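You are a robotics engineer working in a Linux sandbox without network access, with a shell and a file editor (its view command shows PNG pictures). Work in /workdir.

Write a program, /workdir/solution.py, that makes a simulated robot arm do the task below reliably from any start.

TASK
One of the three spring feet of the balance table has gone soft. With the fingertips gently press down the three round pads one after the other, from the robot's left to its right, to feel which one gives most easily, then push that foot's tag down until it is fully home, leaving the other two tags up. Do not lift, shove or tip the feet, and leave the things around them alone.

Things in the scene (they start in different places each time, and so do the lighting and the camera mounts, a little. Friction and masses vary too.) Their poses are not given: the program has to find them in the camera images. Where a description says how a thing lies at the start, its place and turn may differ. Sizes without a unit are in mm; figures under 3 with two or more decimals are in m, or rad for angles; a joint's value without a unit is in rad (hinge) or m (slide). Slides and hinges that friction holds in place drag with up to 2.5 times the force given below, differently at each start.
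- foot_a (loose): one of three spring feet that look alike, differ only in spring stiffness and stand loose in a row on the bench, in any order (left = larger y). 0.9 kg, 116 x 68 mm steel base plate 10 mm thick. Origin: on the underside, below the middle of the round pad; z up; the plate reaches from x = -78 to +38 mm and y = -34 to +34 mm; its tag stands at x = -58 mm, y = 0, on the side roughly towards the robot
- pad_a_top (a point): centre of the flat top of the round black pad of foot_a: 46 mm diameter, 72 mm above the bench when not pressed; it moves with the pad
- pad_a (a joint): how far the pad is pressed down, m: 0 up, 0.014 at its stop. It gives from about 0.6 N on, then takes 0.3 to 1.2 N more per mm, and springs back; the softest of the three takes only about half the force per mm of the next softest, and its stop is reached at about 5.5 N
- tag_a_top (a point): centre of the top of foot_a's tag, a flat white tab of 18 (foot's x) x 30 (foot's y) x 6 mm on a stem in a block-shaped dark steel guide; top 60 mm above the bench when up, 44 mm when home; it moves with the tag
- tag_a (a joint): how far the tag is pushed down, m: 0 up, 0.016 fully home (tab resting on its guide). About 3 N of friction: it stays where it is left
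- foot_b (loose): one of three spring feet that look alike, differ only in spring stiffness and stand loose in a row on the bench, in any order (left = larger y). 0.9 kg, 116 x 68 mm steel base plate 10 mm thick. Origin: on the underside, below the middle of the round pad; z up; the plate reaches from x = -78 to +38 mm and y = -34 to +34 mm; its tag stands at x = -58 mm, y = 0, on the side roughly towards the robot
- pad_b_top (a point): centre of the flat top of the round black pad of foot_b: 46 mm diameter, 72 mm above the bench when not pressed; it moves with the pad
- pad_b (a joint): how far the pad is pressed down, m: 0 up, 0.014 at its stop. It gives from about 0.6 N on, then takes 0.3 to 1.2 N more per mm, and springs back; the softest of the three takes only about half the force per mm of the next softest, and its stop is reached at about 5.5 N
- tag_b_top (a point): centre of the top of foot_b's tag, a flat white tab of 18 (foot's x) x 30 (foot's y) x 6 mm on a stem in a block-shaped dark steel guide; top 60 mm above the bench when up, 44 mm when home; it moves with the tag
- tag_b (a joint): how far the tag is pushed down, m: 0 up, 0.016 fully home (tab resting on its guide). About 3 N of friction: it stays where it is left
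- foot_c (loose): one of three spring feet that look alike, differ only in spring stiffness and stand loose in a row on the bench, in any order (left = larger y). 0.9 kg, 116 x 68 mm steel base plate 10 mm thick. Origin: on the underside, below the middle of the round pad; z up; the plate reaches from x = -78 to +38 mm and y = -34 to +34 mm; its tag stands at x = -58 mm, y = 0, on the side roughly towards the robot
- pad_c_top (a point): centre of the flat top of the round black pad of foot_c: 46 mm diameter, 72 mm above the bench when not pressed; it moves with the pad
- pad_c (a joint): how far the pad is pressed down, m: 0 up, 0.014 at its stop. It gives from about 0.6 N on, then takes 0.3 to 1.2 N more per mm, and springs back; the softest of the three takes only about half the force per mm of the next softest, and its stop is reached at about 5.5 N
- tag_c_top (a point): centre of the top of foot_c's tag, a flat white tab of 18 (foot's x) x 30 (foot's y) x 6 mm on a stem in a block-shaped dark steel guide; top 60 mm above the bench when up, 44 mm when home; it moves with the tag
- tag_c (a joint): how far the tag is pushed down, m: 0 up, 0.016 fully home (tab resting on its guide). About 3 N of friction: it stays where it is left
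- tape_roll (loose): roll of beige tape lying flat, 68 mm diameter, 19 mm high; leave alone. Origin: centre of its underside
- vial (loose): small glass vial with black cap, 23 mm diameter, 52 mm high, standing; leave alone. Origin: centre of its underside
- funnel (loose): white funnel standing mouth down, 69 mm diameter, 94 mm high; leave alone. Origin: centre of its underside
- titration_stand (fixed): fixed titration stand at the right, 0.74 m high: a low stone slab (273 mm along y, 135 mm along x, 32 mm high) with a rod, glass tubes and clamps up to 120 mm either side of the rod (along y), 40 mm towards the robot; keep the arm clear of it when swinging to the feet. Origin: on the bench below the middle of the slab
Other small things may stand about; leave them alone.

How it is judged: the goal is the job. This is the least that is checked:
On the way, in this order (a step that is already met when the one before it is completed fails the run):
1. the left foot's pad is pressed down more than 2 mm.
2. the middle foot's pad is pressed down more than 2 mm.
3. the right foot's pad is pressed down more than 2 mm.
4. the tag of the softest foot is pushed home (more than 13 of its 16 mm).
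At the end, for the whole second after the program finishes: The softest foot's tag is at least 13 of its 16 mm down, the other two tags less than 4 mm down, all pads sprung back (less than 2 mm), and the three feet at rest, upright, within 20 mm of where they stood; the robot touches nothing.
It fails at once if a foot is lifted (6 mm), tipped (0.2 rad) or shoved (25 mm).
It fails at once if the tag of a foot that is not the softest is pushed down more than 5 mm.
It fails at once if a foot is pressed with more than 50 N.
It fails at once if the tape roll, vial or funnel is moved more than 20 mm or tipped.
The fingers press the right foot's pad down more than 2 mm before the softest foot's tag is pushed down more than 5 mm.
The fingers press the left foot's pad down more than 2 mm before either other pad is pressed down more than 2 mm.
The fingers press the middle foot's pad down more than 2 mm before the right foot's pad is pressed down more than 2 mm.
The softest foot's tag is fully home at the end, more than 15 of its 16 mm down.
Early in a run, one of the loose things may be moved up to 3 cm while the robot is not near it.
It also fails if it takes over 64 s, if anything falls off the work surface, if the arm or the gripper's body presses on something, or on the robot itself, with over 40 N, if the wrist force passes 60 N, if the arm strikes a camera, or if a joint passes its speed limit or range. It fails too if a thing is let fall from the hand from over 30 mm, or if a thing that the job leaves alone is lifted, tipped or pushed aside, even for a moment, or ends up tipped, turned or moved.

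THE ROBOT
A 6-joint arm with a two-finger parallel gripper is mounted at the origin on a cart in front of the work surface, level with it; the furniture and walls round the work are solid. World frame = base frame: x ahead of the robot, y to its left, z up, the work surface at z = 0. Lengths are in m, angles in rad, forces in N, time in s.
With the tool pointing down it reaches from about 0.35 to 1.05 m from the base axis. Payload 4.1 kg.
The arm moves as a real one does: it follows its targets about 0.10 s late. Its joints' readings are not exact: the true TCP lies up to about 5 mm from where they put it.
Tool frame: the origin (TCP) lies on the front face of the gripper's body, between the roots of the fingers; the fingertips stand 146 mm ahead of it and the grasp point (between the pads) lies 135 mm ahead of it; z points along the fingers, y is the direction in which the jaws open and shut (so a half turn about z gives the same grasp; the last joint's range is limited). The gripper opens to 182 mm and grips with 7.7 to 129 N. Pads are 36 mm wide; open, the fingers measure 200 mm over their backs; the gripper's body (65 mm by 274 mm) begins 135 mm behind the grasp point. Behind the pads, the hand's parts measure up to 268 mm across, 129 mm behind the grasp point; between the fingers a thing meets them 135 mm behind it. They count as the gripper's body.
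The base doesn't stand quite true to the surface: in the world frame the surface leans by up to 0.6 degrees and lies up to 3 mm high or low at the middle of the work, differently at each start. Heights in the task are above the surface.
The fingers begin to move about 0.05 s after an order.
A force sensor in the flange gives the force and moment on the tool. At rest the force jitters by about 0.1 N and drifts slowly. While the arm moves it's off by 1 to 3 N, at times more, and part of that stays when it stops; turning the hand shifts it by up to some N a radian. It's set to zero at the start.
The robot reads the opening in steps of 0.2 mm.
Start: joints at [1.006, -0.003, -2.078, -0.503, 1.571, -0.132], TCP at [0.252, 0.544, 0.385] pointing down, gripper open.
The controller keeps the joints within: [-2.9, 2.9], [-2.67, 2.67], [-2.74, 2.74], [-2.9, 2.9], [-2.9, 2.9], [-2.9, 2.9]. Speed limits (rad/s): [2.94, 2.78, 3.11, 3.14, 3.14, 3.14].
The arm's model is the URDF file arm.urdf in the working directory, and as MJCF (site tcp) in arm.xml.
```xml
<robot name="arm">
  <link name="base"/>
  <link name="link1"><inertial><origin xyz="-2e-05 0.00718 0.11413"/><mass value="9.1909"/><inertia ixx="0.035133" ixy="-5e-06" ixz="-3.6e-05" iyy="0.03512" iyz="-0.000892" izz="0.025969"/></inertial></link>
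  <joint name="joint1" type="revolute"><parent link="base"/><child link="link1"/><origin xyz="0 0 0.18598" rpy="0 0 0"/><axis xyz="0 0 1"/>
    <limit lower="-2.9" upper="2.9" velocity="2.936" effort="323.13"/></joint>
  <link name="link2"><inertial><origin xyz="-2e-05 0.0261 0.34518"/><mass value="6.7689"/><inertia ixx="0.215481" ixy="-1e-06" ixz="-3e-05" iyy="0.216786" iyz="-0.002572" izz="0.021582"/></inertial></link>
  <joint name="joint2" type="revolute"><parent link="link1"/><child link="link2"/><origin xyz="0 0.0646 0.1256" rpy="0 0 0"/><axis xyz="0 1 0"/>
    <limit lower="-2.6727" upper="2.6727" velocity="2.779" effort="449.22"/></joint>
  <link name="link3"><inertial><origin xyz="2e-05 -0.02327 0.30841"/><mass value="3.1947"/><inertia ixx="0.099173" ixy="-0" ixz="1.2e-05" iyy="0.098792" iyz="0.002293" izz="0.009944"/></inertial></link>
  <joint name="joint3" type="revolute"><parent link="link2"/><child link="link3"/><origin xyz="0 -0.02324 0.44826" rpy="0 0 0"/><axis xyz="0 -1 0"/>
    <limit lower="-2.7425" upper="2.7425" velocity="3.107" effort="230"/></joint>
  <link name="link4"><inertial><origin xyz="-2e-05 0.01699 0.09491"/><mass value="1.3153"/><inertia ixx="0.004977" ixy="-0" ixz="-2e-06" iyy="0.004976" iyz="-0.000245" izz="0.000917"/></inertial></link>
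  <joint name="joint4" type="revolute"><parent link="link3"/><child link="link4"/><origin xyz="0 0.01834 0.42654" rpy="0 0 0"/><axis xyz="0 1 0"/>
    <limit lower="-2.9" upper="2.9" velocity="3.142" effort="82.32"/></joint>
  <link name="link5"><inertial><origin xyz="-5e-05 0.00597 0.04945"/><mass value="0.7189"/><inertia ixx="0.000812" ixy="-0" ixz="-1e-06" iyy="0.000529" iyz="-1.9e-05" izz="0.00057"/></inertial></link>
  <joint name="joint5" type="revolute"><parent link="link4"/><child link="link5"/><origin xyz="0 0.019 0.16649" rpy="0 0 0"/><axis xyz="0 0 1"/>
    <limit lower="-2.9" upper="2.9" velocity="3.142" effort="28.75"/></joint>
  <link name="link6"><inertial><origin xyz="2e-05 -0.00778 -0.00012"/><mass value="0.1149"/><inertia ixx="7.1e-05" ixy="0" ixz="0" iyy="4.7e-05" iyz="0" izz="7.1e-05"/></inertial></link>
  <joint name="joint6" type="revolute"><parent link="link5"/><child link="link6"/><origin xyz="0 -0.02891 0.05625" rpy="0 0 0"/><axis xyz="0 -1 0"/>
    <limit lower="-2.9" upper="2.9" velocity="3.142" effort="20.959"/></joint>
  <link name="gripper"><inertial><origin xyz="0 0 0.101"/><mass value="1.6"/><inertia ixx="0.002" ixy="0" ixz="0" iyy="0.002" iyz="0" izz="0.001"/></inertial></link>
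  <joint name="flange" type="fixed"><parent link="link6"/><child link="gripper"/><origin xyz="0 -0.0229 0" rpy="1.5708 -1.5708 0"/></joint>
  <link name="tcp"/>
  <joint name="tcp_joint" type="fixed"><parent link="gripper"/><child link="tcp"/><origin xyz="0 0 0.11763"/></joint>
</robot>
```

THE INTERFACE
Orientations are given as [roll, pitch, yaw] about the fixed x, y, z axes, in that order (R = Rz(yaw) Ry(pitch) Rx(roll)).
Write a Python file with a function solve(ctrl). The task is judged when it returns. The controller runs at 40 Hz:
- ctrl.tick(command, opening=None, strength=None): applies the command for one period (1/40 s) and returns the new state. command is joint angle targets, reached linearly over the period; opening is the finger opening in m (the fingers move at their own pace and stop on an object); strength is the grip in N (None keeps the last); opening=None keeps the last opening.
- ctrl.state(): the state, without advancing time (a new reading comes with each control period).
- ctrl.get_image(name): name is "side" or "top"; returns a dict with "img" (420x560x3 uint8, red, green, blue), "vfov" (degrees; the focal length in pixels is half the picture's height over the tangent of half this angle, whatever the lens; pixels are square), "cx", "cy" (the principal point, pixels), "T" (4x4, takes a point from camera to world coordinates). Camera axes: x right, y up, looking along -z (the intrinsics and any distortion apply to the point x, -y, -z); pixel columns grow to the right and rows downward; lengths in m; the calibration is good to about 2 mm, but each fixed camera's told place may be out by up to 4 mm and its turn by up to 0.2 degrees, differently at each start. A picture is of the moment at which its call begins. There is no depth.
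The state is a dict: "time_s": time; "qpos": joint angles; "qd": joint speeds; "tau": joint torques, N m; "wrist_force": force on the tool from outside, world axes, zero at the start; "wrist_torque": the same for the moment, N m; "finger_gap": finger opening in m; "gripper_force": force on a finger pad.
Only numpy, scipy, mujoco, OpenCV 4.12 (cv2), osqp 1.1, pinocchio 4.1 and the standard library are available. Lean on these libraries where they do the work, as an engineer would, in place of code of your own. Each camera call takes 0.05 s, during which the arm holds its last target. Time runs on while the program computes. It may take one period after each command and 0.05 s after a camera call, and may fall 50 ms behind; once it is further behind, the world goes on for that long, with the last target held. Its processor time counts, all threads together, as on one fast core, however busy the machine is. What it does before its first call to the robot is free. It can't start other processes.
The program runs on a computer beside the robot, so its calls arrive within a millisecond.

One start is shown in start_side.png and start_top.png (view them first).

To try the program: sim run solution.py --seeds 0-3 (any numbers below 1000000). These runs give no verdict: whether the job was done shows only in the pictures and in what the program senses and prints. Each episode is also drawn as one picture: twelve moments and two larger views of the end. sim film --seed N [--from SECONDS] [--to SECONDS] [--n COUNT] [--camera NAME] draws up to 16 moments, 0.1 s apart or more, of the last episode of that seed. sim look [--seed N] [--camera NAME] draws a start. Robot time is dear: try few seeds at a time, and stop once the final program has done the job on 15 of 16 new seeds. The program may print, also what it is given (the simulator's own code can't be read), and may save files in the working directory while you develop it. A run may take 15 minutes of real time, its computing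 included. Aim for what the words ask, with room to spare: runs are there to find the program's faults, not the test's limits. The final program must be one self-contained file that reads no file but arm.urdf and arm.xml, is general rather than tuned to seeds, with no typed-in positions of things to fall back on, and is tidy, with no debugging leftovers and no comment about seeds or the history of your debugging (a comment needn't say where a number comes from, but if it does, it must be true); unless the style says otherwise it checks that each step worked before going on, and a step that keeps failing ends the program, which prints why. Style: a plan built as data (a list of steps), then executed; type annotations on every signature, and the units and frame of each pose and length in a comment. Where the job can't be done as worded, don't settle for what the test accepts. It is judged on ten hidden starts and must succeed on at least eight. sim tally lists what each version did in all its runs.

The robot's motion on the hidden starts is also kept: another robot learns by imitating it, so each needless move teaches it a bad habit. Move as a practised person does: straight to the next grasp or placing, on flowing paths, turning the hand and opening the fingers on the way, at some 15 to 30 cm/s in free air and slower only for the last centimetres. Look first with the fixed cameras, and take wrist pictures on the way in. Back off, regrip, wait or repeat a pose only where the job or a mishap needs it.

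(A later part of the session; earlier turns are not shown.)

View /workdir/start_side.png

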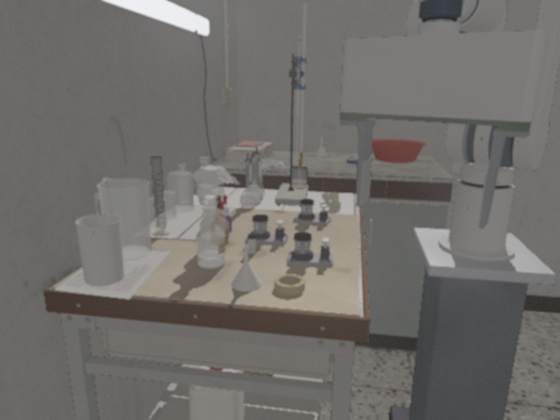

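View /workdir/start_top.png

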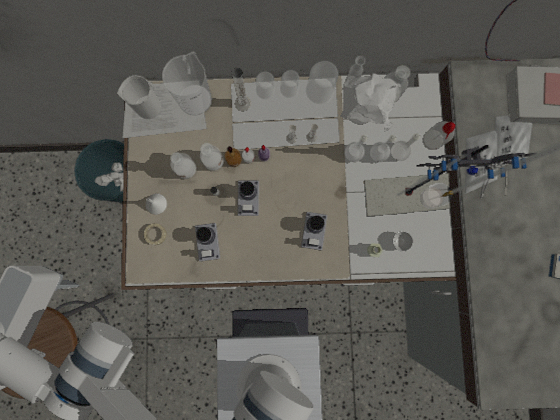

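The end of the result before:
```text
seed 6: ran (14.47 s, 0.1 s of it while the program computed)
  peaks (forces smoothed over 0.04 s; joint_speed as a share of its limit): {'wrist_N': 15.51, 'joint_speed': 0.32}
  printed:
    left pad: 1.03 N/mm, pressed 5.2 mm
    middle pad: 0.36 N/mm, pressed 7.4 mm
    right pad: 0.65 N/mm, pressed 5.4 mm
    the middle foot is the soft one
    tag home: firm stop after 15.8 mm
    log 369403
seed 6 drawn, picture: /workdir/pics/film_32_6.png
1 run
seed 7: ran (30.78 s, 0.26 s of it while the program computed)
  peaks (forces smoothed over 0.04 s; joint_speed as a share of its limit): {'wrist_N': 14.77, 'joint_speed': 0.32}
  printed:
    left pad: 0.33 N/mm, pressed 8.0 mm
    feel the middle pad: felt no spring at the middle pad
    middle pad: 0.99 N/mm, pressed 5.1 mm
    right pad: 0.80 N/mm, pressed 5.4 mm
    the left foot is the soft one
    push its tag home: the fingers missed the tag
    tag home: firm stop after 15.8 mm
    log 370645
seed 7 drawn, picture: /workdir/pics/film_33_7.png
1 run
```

```bash
cd /workdir; sed -n '1,60p;180,500p' solution.py; awk 'length>100{print FILENAME": "FNR}' solution.py
```

```bash
cd /workdir; sim run solution.py --seeds 100-107 | grep -v drawn
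```

```text
"""Feel the three spring feet from left to right and push the softest one's tag home.

The feet are found by fitting a model of a foot to the top camera's picture. Each pad
is pressed with the shut fingertips, and its stiffness is the slope of wrist force
over travel. Units are m, rad, N and s. Positions are in the world (= base) frame
unless a comment says otherwise; "tip" is the point between the fingertips' ends.
"""
from __future__ import annotations

from dataclasses import dataclass
from typing import Any, Callable

import cv2
import mujoco
import numpy as np
from scipy.interpolate import BPoly
from scipy.spatial.transform import Rotation

Array = np.ndarray

# Robot
PERIOD = 1 / 40           # s, control period
TIP_AHEAD = 0.146         # m, tip ahead of the TCP along tool z
SHUT = 0.005              # m, finger opening for pressing

# Foot (m, foot frame: origin on the bench below the pad's centre, z up)
PAD_RADIUS = 0.023
PAD_TOP = 0.072
TAG_X = -0.058
TAG_TOP = 0.060
TAG_TRAVEL = 0.016
PLATE_X = (-0.078, 0.038)
PLATE_HALF_Y = 0.034
PRELOAD = 0.6             # N, force at which a pad begins to give

# Motion
AIR_SPEED = 0.28          # m/s
AIR_ACCEL = 0.8           # m/s^2, along and across the path
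EASING = 5.0              # m/s gained per m from a contact, so that no foot is dragged
FEEL_SPEED = 0.018        # m/s, while pressing
SEAT_SPEED = 0.003        # m/s, for the end of the tag's travel
CLEAR_RISE = 0.07         # m, lift that leaves the fingers above every foot
UP = np.array([0.0, 0.0, 1.0])

# Pressing
FEEL_FORCE = 2.8          # N, a pad is pressed at least this hard...
FEEL_DEPTH = 0.0035       # m, ...and at least this far
TOUCH_FORCE = 2.0         # N, the fingers have met the tag
SEAT_FORCE = 4.0          # N above its sliding friction: the tag rests on its guide
FORCE_LIMIT = 15.0        # N, no press goes on beyond this
ATTEMPTS = 3


class StepFailed(Exception):
    """A step did not have the effect it should have."""


# ---------------------------------------------------------------- seeing the feet

@dataclass(frozen=True)
        fits = sorted(fits, key=lambda fit: -fit[1])[:3]
        if fits[-1][1] < GOOD_FIT:
            raise StepFailed("fewer than three feet are visible")
        return sorted((pose for pose, _ in fits), key=lambda pose: -pose[1])

    def follow(self, pose: Array) -> Array:
        """The foot last seen at pose: its new pose if it is seen to have moved, else pose."""
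        shift = 0.045  # m, furthest it is looked for
        centre, = self.dark_discs(pose[:2] - shift, pose[:2] + shift, count=1)
        found, quality = self.fit_foot(centre, pose[2], 0.35)
        moved = np.linalg.norm(found[:2] - pose[:2]) > 0.005  # m, more than shadows make out
        return found if moved and quality >= GOOD_FIT else pose


# ---------------------------------------------------------------- moving the arm

class Arm:
    """Moves the tip with the tool pointing down; yaw is the jaws' direction from world x."""

    def __init__(self, ctrl: Any) -> None:
        self.ctrl = ctrl
        self.model = mujoco.MjModel.from_xml_path("arm.xml")
        self.data = mujoco.MjData(self.model)
        self.state = ctrl.state()
        self.joints = np.array(self.state["qpos"])   # rad, last target
        self.target, axes = self.tip_pose(self.joints)  # m, world: last tip target
        self.yaw = float(np.arctan2(axes[1, 1], axes[0, 1]))  # rad, last target

    def tip_pose(self, joints: Array) -> tuple[Array, Array]:
        """Tip position (m, world) and tool axes at the joint angles (rad)."""
        self.data.qpos[:] = joints
        mujoco.mj_kinematics(self.model, self.data)
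        axes = self.data.site("tcp").xmat.reshape(3, 3).copy()
        return self.data.site("tcp").xpos + TIP_AHEAD * axes[:, 2], axes

    def height(self) -> float:
        """The tip's z (m, world) by the joints' readings."""
        return float(self.tip_pose(self.state["qpos"])[0][2])

    def force(self) -> float:
        """Upward force on the tool (N), with the sensor's offset in it."""
        return float(self.state["wrist_force"][2])

    def command(self, tip: Array, yaw: float, wrist_lag: float = 0.0) -> None:
        """Send tip (m, world) and yaw (rad) for one period, joint 4 held back by wrist_lag (rad)."""
        c, s = np.cos(yaw), np.sin(yaw)
        wanted = np.array([[-s, c, 0], [c, s, 0], [0, 0, -1]])
        jacobian = np.zeros((6, 6))
        for _ in range(3):
            at, axes = self.tip_pose(self.joints)
            mujoco.mj_comPos(self.model, self.data)
            mujoco.mj_jac(self.model, self.data, jacobian[:3], jacobian[3:], at,
                          self.model.body("gripper").id)
            error = np.r_[tip - at, Rotation.from_matrix(wanted @ axes.T).as_rotvec()]
            self.joints = self.joints + np.linalg.solve(jacobian, error)
        self.target, self.yaw = np.array(tip), yaw
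        self.state = self.ctrl.tick(self.joints - (0, 0, 0, wrist_lag, 0, 0), opening=SHUT)

    def sink(self, speed: float) -> None:
        """Move straight down at speed (m/s) for one period."""
        self.command(self.target - (0, 0, speed * PERIOD), self.yaw)

    def glide(self, controls: list[Array], yaw: float, end_speed: float,
              glance: Callable[[], Array] | None = None) -> None:
        """Follow a Bezier curve from the present target through controls (m, world).

        The hand turns to yaw (rad) on the way and arrives at end_speed (m/s). glance takes
        a picture near the end and returns the goal (m, world), which the path then bends to.
        """
        curve = BPoly(np.array([self.target, *controls])[:, None], [0, 1])
        stations = time_path(curve, end_speed)
        points = curve(stations)
        yaws = self.yaw + (yaw - self.yaw) * smooth(stations)
        # At the start of a lift the elbow sticks, and the wrist would swing the tip inward,
        # dragging the foot along: the wrist is held back over the first centimetres of rise.
        rise = np.maximum.accumulate(points[:, 2] - self.target[2])  # m
        lags = np.interp(rise, [0.0, 0.013, 0.03], [0.0, 0.012, 0.0])  # rad
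        i = 0
        while i < len(points):
            if glance and np.linalg.norm(points[i] - points[-1]) < 0.16 and i + 4 < len(points):
                # A picture holds the target for two periods: centre the hold on the schedule.
                self.command(points[i + 1], yaws[i + 1])
                i += 3
                blend = smooth(np.linspace(0, 1.4, len(points) - i))
                points[i:] += np.outer(blend, glance() - points[-1])
                glance = None
            self.command(points[i], yaws[i], lags[i])
            i += 1

    def rise(self, height: float) -> None:
        """Move straight up by height (m) and stop."""
        self.glide([self.target + UP * height / 2, self.target + UP * height], self.yaw, 0.0)

    def arc_to(self, goal: Array, yaw: float, clear: float,
               glance: Callable[[], Array] | None = None) -> None:
        """Pass over everything below z = clear and come straight down on goal (m, world)."""
        start = self.target
        over_goal = np.r_[goal[:2], clear + 0.02 + 0.06 * np.linalg.norm(goal - start)]
        if start[2] < over_goal[2]:
            over_start = np.r_[start[:2], over_goal[2]]
            leaving = [start + (over_start - start) * share for share in (0.4, 0.75, 1.0)]
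        else:
            over_goal[2] = (start[2] + over_goal[2]) / 2
            leaving = [np.r_[(start[:2] + goal[:2]) / 2, start[2]]]
        self.glide([*leaving, over_goal, (over_goal + goal) / 2, goal], yaw, FEEL_SPEED, glance)


def smooth(share: Array) -> Array:
    """A smooth step from 0 to 1 as share goes from 0 to 1."""
    share = np.clip(share, 0, 1)
    return share * share * (3 - 2 * share)


def time_path(curve: BPoly, end_speed: float) -> Array:
    """The curve's parameter at each period, from rest to end_speed (m/s), eased at both ends."""
    u = np.linspace(0, 1, 300)
    first, second = curve(u, 1), curve(u, 2)
    bend = np.linalg.norm(np.cross(first, second), axis=1) / np.linalg.norm(first, axis=1) ** 3
    lengths = np.linalg.norm(np.diff(curve(u), axis=0), axis=1)  # m
    along = np.r_[0, np.cumsum(lengths)]                         # m
    eased = FEEL_SPEED + EASING * np.minimum(along, along[-1] - along)
    speed = np.minimum(np.minimum(AIR_SPEED, eased), np.sqrt(AIR_ACCEL / (bend + 1e-9)))
    speed[0], speed[-1] = 0.0, end_speed
    for i, length in enumerate(lengths):
        speed[i + 1] = min(speed[i + 1], np.sqrt(speed[i] ** 2 + 2 * AIR_ACCEL * length))
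    for i, length in reversed(list(enumerate(lengths))):
        speed[i] = min(speed[i], np.sqrt(speed[i + 1] ** 2 + 2 * AIR_ACCEL * length))
    times = np.r_[0, np.cumsum(2 * lengths / (speed[:-1] + speed[1:]))]
    ticks = np.linspace(0, times[-1], int(np.ceil(times[-1] / PERIOD)) + 1)[1:]
    return np.interp(ticks, times, u)


# ---------------------------------------------------------------- feeling a pad

@dataclass(frozen=True)
class Spring:
    """What a press has shown of a pad."""
    top: float         # m, world z of the tip at first touch, by the joints' readings
    depth: float       # m, deepest press
    stiffness: float   # N/m

    def force(self) -> float:
        """The force (N) at the deepest press."""
        return PRELOAD + self.stiffness * self.depth


def fit_spring(samples: list[tuple[float, float]]) -> Spring:
    """Fit sensor offset + preloaded spring to the (tip z in m, force in N) of a descent."""
    z, force = np.array(samples).T
    tops = np.arange(z.min() + 0.0005, z[2], 0.0001)
    if len(tops) == 0:
        return Spring(float(z.min()), 0.0, 0.0)
    depth = np.maximum(tops[:, None] - z, 0)
    load = force - PRELOAD * np.minimum(depth / 0.0003, 1)
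    depth, load = depth - depth.mean(1, keepdims=True), load - load.mean(1, keepdims=True)
    slopes = (depth * load).sum(1) / (depth * depth).sum(1)
    best = ((load - slopes[:, None] * depth) ** 2).sum(1).argmin()
    return Spring(float(tops[best]), float(tops[best] - z.min()), float(slopes[best]))


# ---------------------------------------------------------------- the job

SIDES = ("left", "middle", "right")


class Job:
    """The steps of the job, and what they have found out. Feet are numbered from the left."""

    def __init__(self, ctrl: Any) -> None:
        self.ctrl = ctrl
        self.arm = Arm(ctrl)
        self.lookout = self.arm.target, self.arm.yaw  # m, rad, world: hides no foot
        self.feet: list[Array] = []                   # (x, y, yaw): m, m, rad, world
        self.springs: dict[int, Spring] = {}
        self.softest = -1

    def picture(self) -> Picture:
        """A fresh picture from the top camera."""
        return Picture(self.ctrl.get_image("top"))

    def point(self, foot: int, x: float, z: float) -> Array:
        """World position (m) of the point at x (m, foot frame) on a foot, at world z (m)."""
        pose = self.feet[foot]
        return np.r_[pose[:2] + turn(pose[2]) @ (x, 0.0), z]

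    def come_down_on(self, foot: int, x: float, z: float, yaw: float) -> None:
        """Bring the shut fingers to point(foot, x, z), with the jaws along yaw (rad, world)."""
        def glance() -> Array:
            self.feet[foot] = self.picture().follow(self.feet[foot])
            return self.point(foot, x, z)

        from_afar = np.allclose(self.arm.target, self.lookout[0])
        pad_top = max((spring.top for spring in self.springs.values()), default=PAD_TOP)
        self.arm.arc_to(self.point(foot, x, z), yaw, pad_top + 0.015, glance if from_afar else None)
        if self.arm.state["finger_gap"] > SHUT + 0.005:
            raise StepFailed("the fingers have not shut")

    def look(self) -> None:
        """Find the three feet."""
        self.feet = self.picture().find_feet()

    def feel(self, foot: int) -> None:
        """Press a foot's pad a few millimetres and note its stiffness."""
        arm = self.arm
        if self.springs:  # m: where the pad's top is expected, and how far off that may be
            top, doubt = self.springs[min(self.springs, key=lambda i: abs(i - foot))].top, 0.005
        else:
            top, doubt = PAD_TOP, 0.010
        # With the jaws along x the long gripper body stays clear of the titration stand.
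        self.come_down_on(foot, 0.0, top + doubt + 0.003, 0.0)
        samples = []
        while True:
            arm.sink(FEEL_SPEED)
            samples.append((arm.height(), arm.force()))
            if len(samples) < 6:
                continue
            spring = fit_spring(samples)
            if spring.force() >= FEEL_FORCE and spring.depth >= FEEL_DEPTH:
                break
            if arm.force() - samples[0][1] > FORCE_LIMIT:
                raise StepFailed(f"met something hard at the {SIDES[foot]} pad")
            if arm.height() < top - doubt - (0.009 if spring.force() > 2 * PRELOAD else 0.004):
                raise StepFailed(f"felt no spring at the {SIDES[foot]} pad")
        for _ in range(4):  # the arm catches up with its target
            arm.sink(0.0)
            samples.append((arm.height(), arm.force()))
        spring = fit_spring(samples)
        if not (150 < spring.stiffness < 2000 and abs(spring.top - top) < doubt + 0.002):
            raise StepFailed(f"what was pressed does not feel like the {SIDES[foot]} pad")
        self.springs[foot] = spring
        print(f"{SIDES[foot]} pad: {spring.stiffness / 1000:.2f} N/mm, "
              f"pressed {spring.depth * 1000:.1f} mm")
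        # While the hand is still, check on the feet that it may go to next.
        picture = self.picture()
        softest = min(self.springs, key=lambda i: self.springs[i].stiffness)
        for other in {min(foot + 1, 2), softest} - {foot}:
            self.feet[other] = picture.follow(self.feet[other])

    def choose(self) -> None:
        """Pick the foot that is clearly the softest; if none is, feel the doubtful two again."""
        for repeat in (False, True):
            first, second, _ = sorted(self.springs, key=lambda i: self.springs[i].stiffness)
            if self.springs[first].stiffness < 0.75 * self.springs[second].stiffness:
                self.softest = first
                print(f"the {SIDES[first]} foot is the soft one")
                return
            if not repeat:
                for foot in sorted((first, second)):
                    self.feel(foot)
        raise StepFailed("no pad is clearly the softest")

    def push_tag(self) -> None:
        """Push the softest foot's tag down until it stops on its guide."""
        arm, foot = self.arm, self.softest
        top = self.springs[foot].top - (PAD_TOP - TAG_TOP)  # m, world z of the tip on the tab
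        self.come_down_on(foot, TAG_X, top + 0.004, float(self.feet[foot][2]))
        forces = [arm.force()] * 2  # N
        sliding = forces[0]         # N, reading while the tag slides
        touched = False
        while True:
            to_go = arm.target[2] - (top - TAG_TRAVEL)  # m
            arm.sink(float(np.clip(EASING * to_go, SEAT_SPEED, FEEL_SPEED)))
            forces.append(arm.force())
            if not touched and abs(arm.height() - top) < 0.003:
                touched = forces[-1] > np.median(forces) + TOUCH_FORCE
                top = arm.height() if touched else top
            if to_go > 0.003:
                sliding = np.median(forces[-12:])
            elif np.mean(forces[-2:]) > sliding + SEAT_FORCE:
                break
            if forces[-1] - forces[0] > FORCE_LIMIT:
                break
            if to_go < -0.004:
                raise StepFailed("the fingers missed the tag")
        travel = top - arm.height()  # m
        if travel < TAG_TRAVEL - 0.001:
            raise StepFailed("the tag stopped short of home")
        print(f"tag home: firm stop after {travel * 1000:.1f} mm")

    def withdraw(self) -> None:
        """Lift the fingers clear of the feet."""
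        self.arm.rise(CLEAR_RISE)
        if self.arm.height() < self.arm.target[2] - 0.015:
            raise StepFailed("the hand has not come up")

    def recover(self) -> None:
        """After a mishap, move the arm out of the camera's way and find the feet afresh."""
        start, (goal, yaw) = self.arm.target, self.lookout
        if not np.allclose(start, goal):
            over = np.r_[start[:2], goal[2]]
            self.arm.glide([start + UP * 0.08, over + UP * 0.02, (over + goal) / 2, goal], yaw, 0.0)
        self.look()


@dataclass(frozen=True)
class Step:
    """One step of the plan: a method of Job, which raises StepFailed if it did not work."""
    name: str
    action: Callable[..., None]
    arguments: tuple[int, ...] = ()


PLAN = [
    Step("find the feet", Job.look),
    *(Step(f"feel the {side} pad", Job.feel, (foot,)) for foot, side in enumerate(SIDES)),
    Step("choose the softest foot", Job.choose),
    Step("push its tag home", Job.push_tag),
    Step("lift the hand clear", Job.withdraw),
]


def solve(ctrl: Any) -> None:
    """Run the plan; a step that keeps failing ends the program."""
    job = Job(ctrl)
    for step in PLAN:
        for attempt in range(ATTEMPTS):
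            try:
                if attempt:
                    job.recover()
                step.action(job, *step.arguments)
                break
solution.py: 224
```

```text
seed 100: ran (15.86 s, 0.11 s of it while the program computed)
  peaks (forces smoothed over 0.04 s; joint_speed as a share of its limit): {'wrist_N': 12.8, 'joint_speed': 0.29}
  printed:
    left pad: 0.97 N/mm, pressed 5.2 mm
    middle pad: 0.31 N/mm, pressed 9.2 mm
    right pad: 0.66 N/mm, pressed 5.3 mm
    the middle foot is the soft one
    tag home: firm stop after 15.7 mm
seed 101: ran (15.81 s, 0.08 s of it while the program computed)
  peaks (forces smoothed over 0.04 s; joint_speed as a share of its limit): {'wrist_N': 15.41, 'joint_speed': 0.28}
  printed:
    left pad: 0.33 N/mm, pressed 7.9 mm
    middle pad: 1.07 N/mm, pressed 5.2 mm
    right pad: 0.70 N/mm, pressed 5.9 mm
    the left foot is the soft one
    tag home: firm stop after 15.7 mm
seed 102: ran (15.48 s, 0.16 s of it while the program computed)
  peaks (forces smoothed over 0.04 s; joint_speed as a share of its limit): {'wrist_N': 13.55, 'joint_speed': 0.3}
  printed:
    left pad: 0.33 N/mm, pressed 8.5 mm
    middle pad: 0.64 N/mm, pressed 5.5 mm
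    right pad: 1.01 N/mm, pressed 5.3 mm
    the left foot is the soft one
    tag home: firm stop after 15.7 mm
seed 103: ran (14.8 s)
  peaks (forces smoothed over 0.04 s; joint_speed as a share of its limit): {'wrist_N': 17.23, 'joint_speed': 0.32}
  printed:
    left pad: 0.95 N/mm, pressed 5.1 mm
    middle pad: 0.33 N/mm, pressed 8.8 mm
    right pad: 0.54 N/mm, pressed 5.6 mm
    the middle foot is the soft one
    tag home: firm stop after 15.9 mm
seed 104: ran (14.95 s, 0.1 s of it while the program computed)
  peaks (forces smoothed over 0.04 s; joint_speed as a share of its limit): {'wrist_N': 16.5, 'joint_speed': 0.29}
  printed:
    left pad: 0.66 N/mm, pressed 5.5 mm
    middle pad: 0.37 N/mm, pressed 7.7 mm
    right pad: 1.11 N/mm, pressed 5.6 mm
    the middle foot is the soft one
    tag home: firm stop after 15.9 mm
seed 105: ran (14.62 s, 0.09 s of it while the program computed)
  peaks (forces smoothed over 0.04 s; joint_speed as a share of its limit): {'wrist_N': 13.94, 'joint_speed': 0.28}
  printed:
    left pad: 0.93 N/mm, pressed 5.2 mm
    middle pad: 0.56 N/mm, pressed 5.9 mm
    right pad: 0.34 N/mm, pressed 8.1 mm
    the right foot is the soft one
    tag home: firm stop after 16.1 mm
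seed 106: ran (15.48 s, 0.08 s of it while the program computed)
  peaks (forces smoothed over 0.04 s; joint_speed as a share of its limit): {'wrist_N': 11.93, 'joint_speed': 0.28}
  printed:
    left pad: 1.00 N/mm, pressed 5.2 mm
    middle pad: 0.31 N/mm, pressed 8.5 mm
    right pad: 0.62 N/mm, pressed 5.8 mm
    the middle foot is the soft one
    tag home: firm stop after 15.9 mm
seed 107: ran (15.31 s, 0.08 s of it while the program computed)
  peaks (forces smoothed over 0.04 s; joint_speed as a share of its limit): {'wrist_N': 15.44, 'joint_speed': 0.28}
  printed:
    left pad: 0.33 N/mm, pressed 8.6 mm
    middle pad: 1.10 N/mm, pressed 5.7 mm
    right pad: 0.62 N/mm, pressed 5.3 mm
    the left foot is the soft one
    tag home: firm stop after 15.8 mm
8 run
```

```bash
cd /workdir; sim run solution.py --seeds 108-115 | grep -v drawn; python - <<'E'
import cv2,glob,numpy as np
S=[];T=[]
for s in range(100,116):
    im=cv2.imread(sorted(glob.glob(f'pics/film_*_{s}.png'))[-1])
    a=cv2.resize(im[870:1000,820:980],None,fx=3,fy=3,interpolation=cv2.INTER_CUBIC);b=cv2.resize(im[810:995,130:410],None,fx=1.7,fy=1.7,interpolation=cv2.INTER_CUBIC)
    for x in(a,b): cv2.putText(x,str(s),(5,22),0,.8,(0,255,255),2)
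    S.append(a);T.append(b)
for n,L in(('z1',S),('z2',T)): cv2.imwrite(n+'.png',np.vstack([np.hstack(L[i:i+4]) for i in range(0,16,4)]))
E
```

View /workdir/z1.png

View /workdir/z2.png

```text
seed 108: ran (15.11 s, 0.08 s of it while the program computed)
  peaks (forces smoothed over 0.04 s; joint_speed as a share of its limit): {'wrist_N': 17.29, 'joint_speed': 0.3}
  printed:
    left pad: 0.35 N/mm, pressed 7.9 mm
    middle pad: 1.01 N/mm, pressed 5.0 mm
    right pad: 0.74 N/mm, pressed 5.4 mm
    the left foot is the soft one
    tag home: firm stop after 15.7 mm
seed 109: ran (14.15 s)
  peaks (forces smoothed over 0.04 s; joint_speed as a share of its limit): {'wrist_N': 18.09, 'joint_speed': 0.28}
  printed:
    left pad: 1.02 N/mm, pressed 4.9 mm
    middle pad: 0.36 N/mm, pressed 7.8 mm
    right pad: 0.63 N/mm, pressed 5.8 mm
    the middle foot is the soft one
    tag home: firm stop after 15.8 mm
seed 110: ran (15.0 s, 0.1 s of it while the program computed)
  peaks (forces smoothed over 0.04 s; joint_speed as a share of its limit): {'wrist_N': 15.22, 'joint_speed': 0.29}
  printed:
    left pad: 1.05 N/mm, pressed 5.2 mm
    middle pad: 0.41 N/mm, pressed 6.5 mm
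    right pad: 0.71 N/mm, pressed 5.5 mm
    the middle foot is the soft one
    tag home: firm stop after 16.0 mm
seed 111: ran (14.32 s, 0.09 s of it while the program computed)
  peaks (forces smoothed over 0.04 s; joint_speed as a share of its limit): {'wrist_N': 12.17, 'joint_speed': 0.3}
  printed:
    left pad: 0.99 N/mm, pressed 5.5 mm
    middle pad: 0.34 N/mm, pressed 8.2 mm
    right pad: 0.77 N/mm, pressed 5.5 mm
    the middle foot is the soft one
    tag home: firm stop after 15.7 mm
seed 112: ran (14.99 s, 0.07 s of it while the program computed)
  peaks (forces smoothed over 0.04 s; joint_speed as a share of its limit): {'wrist_N': 21.24, 'joint_speed': 0.3}
  printed:
    left pad: 0.73 N/mm, pressed 5.2 mm
    middle pad: 0.32 N/mm, pressed 8.5 mm
    right pad: 1.01 N/mm, pressed 5.3 mm
    the middle foot is the soft one
    tag home: firm stop after 15.9 mm
seed 113: ran (16.02 s, 0.1 s of it while the program computed)
  peaks (forces smoothed over 0.04 s; joint_speed as a share of its limit): {'wrist_N': 12.99, 'joint_speed': 0.29}
  printed:
    left pad: 0.36 N/mm, pressed 7.4 mm
    middle pad: 0.61 N/mm, pressed 6.0 mm
    right pad: 0.87 N/mm, pressed 5.3 mm
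    the left foot is the soft one
    tag home: firm stop after 15.8 mm
seed 114: ran (14.95 s, 0.17 s of it while the program computed)
  peaks (forces smoothed over 0.04 s; joint_speed as a share of its limit): {'wrist_N': 14.23, 'joint_speed': 0.29}
  printed:
    left pad: 1.06 N/mm, pressed 5.4 mm
    middle pad: 0.71 N/mm, pressed 5.3 mm
    right pad: 0.36 N/mm, pressed 8.0 mm
    the right foot is the soft one
    tag home: firm stop after 16.0 mm
seed 115: ran (16.9 s, 0.05 s of it while the program computed)
  peaks (forces smoothed over 0.04 s; joint_speed as a share of its limit): {'wrist_N': 12.61, 'joint_speed': 0.27}
  printed:
    left pad: 0.31 N/mm, pressed 9.4 mm
    middle pad: 0.66 N/mm, pressed 5.1 mm
    right pad: 1.03 N/mm, pressed 5.7 mm
    the left foot is the soft one
    tag home: firm stop after 15.9 mm
8 run
```

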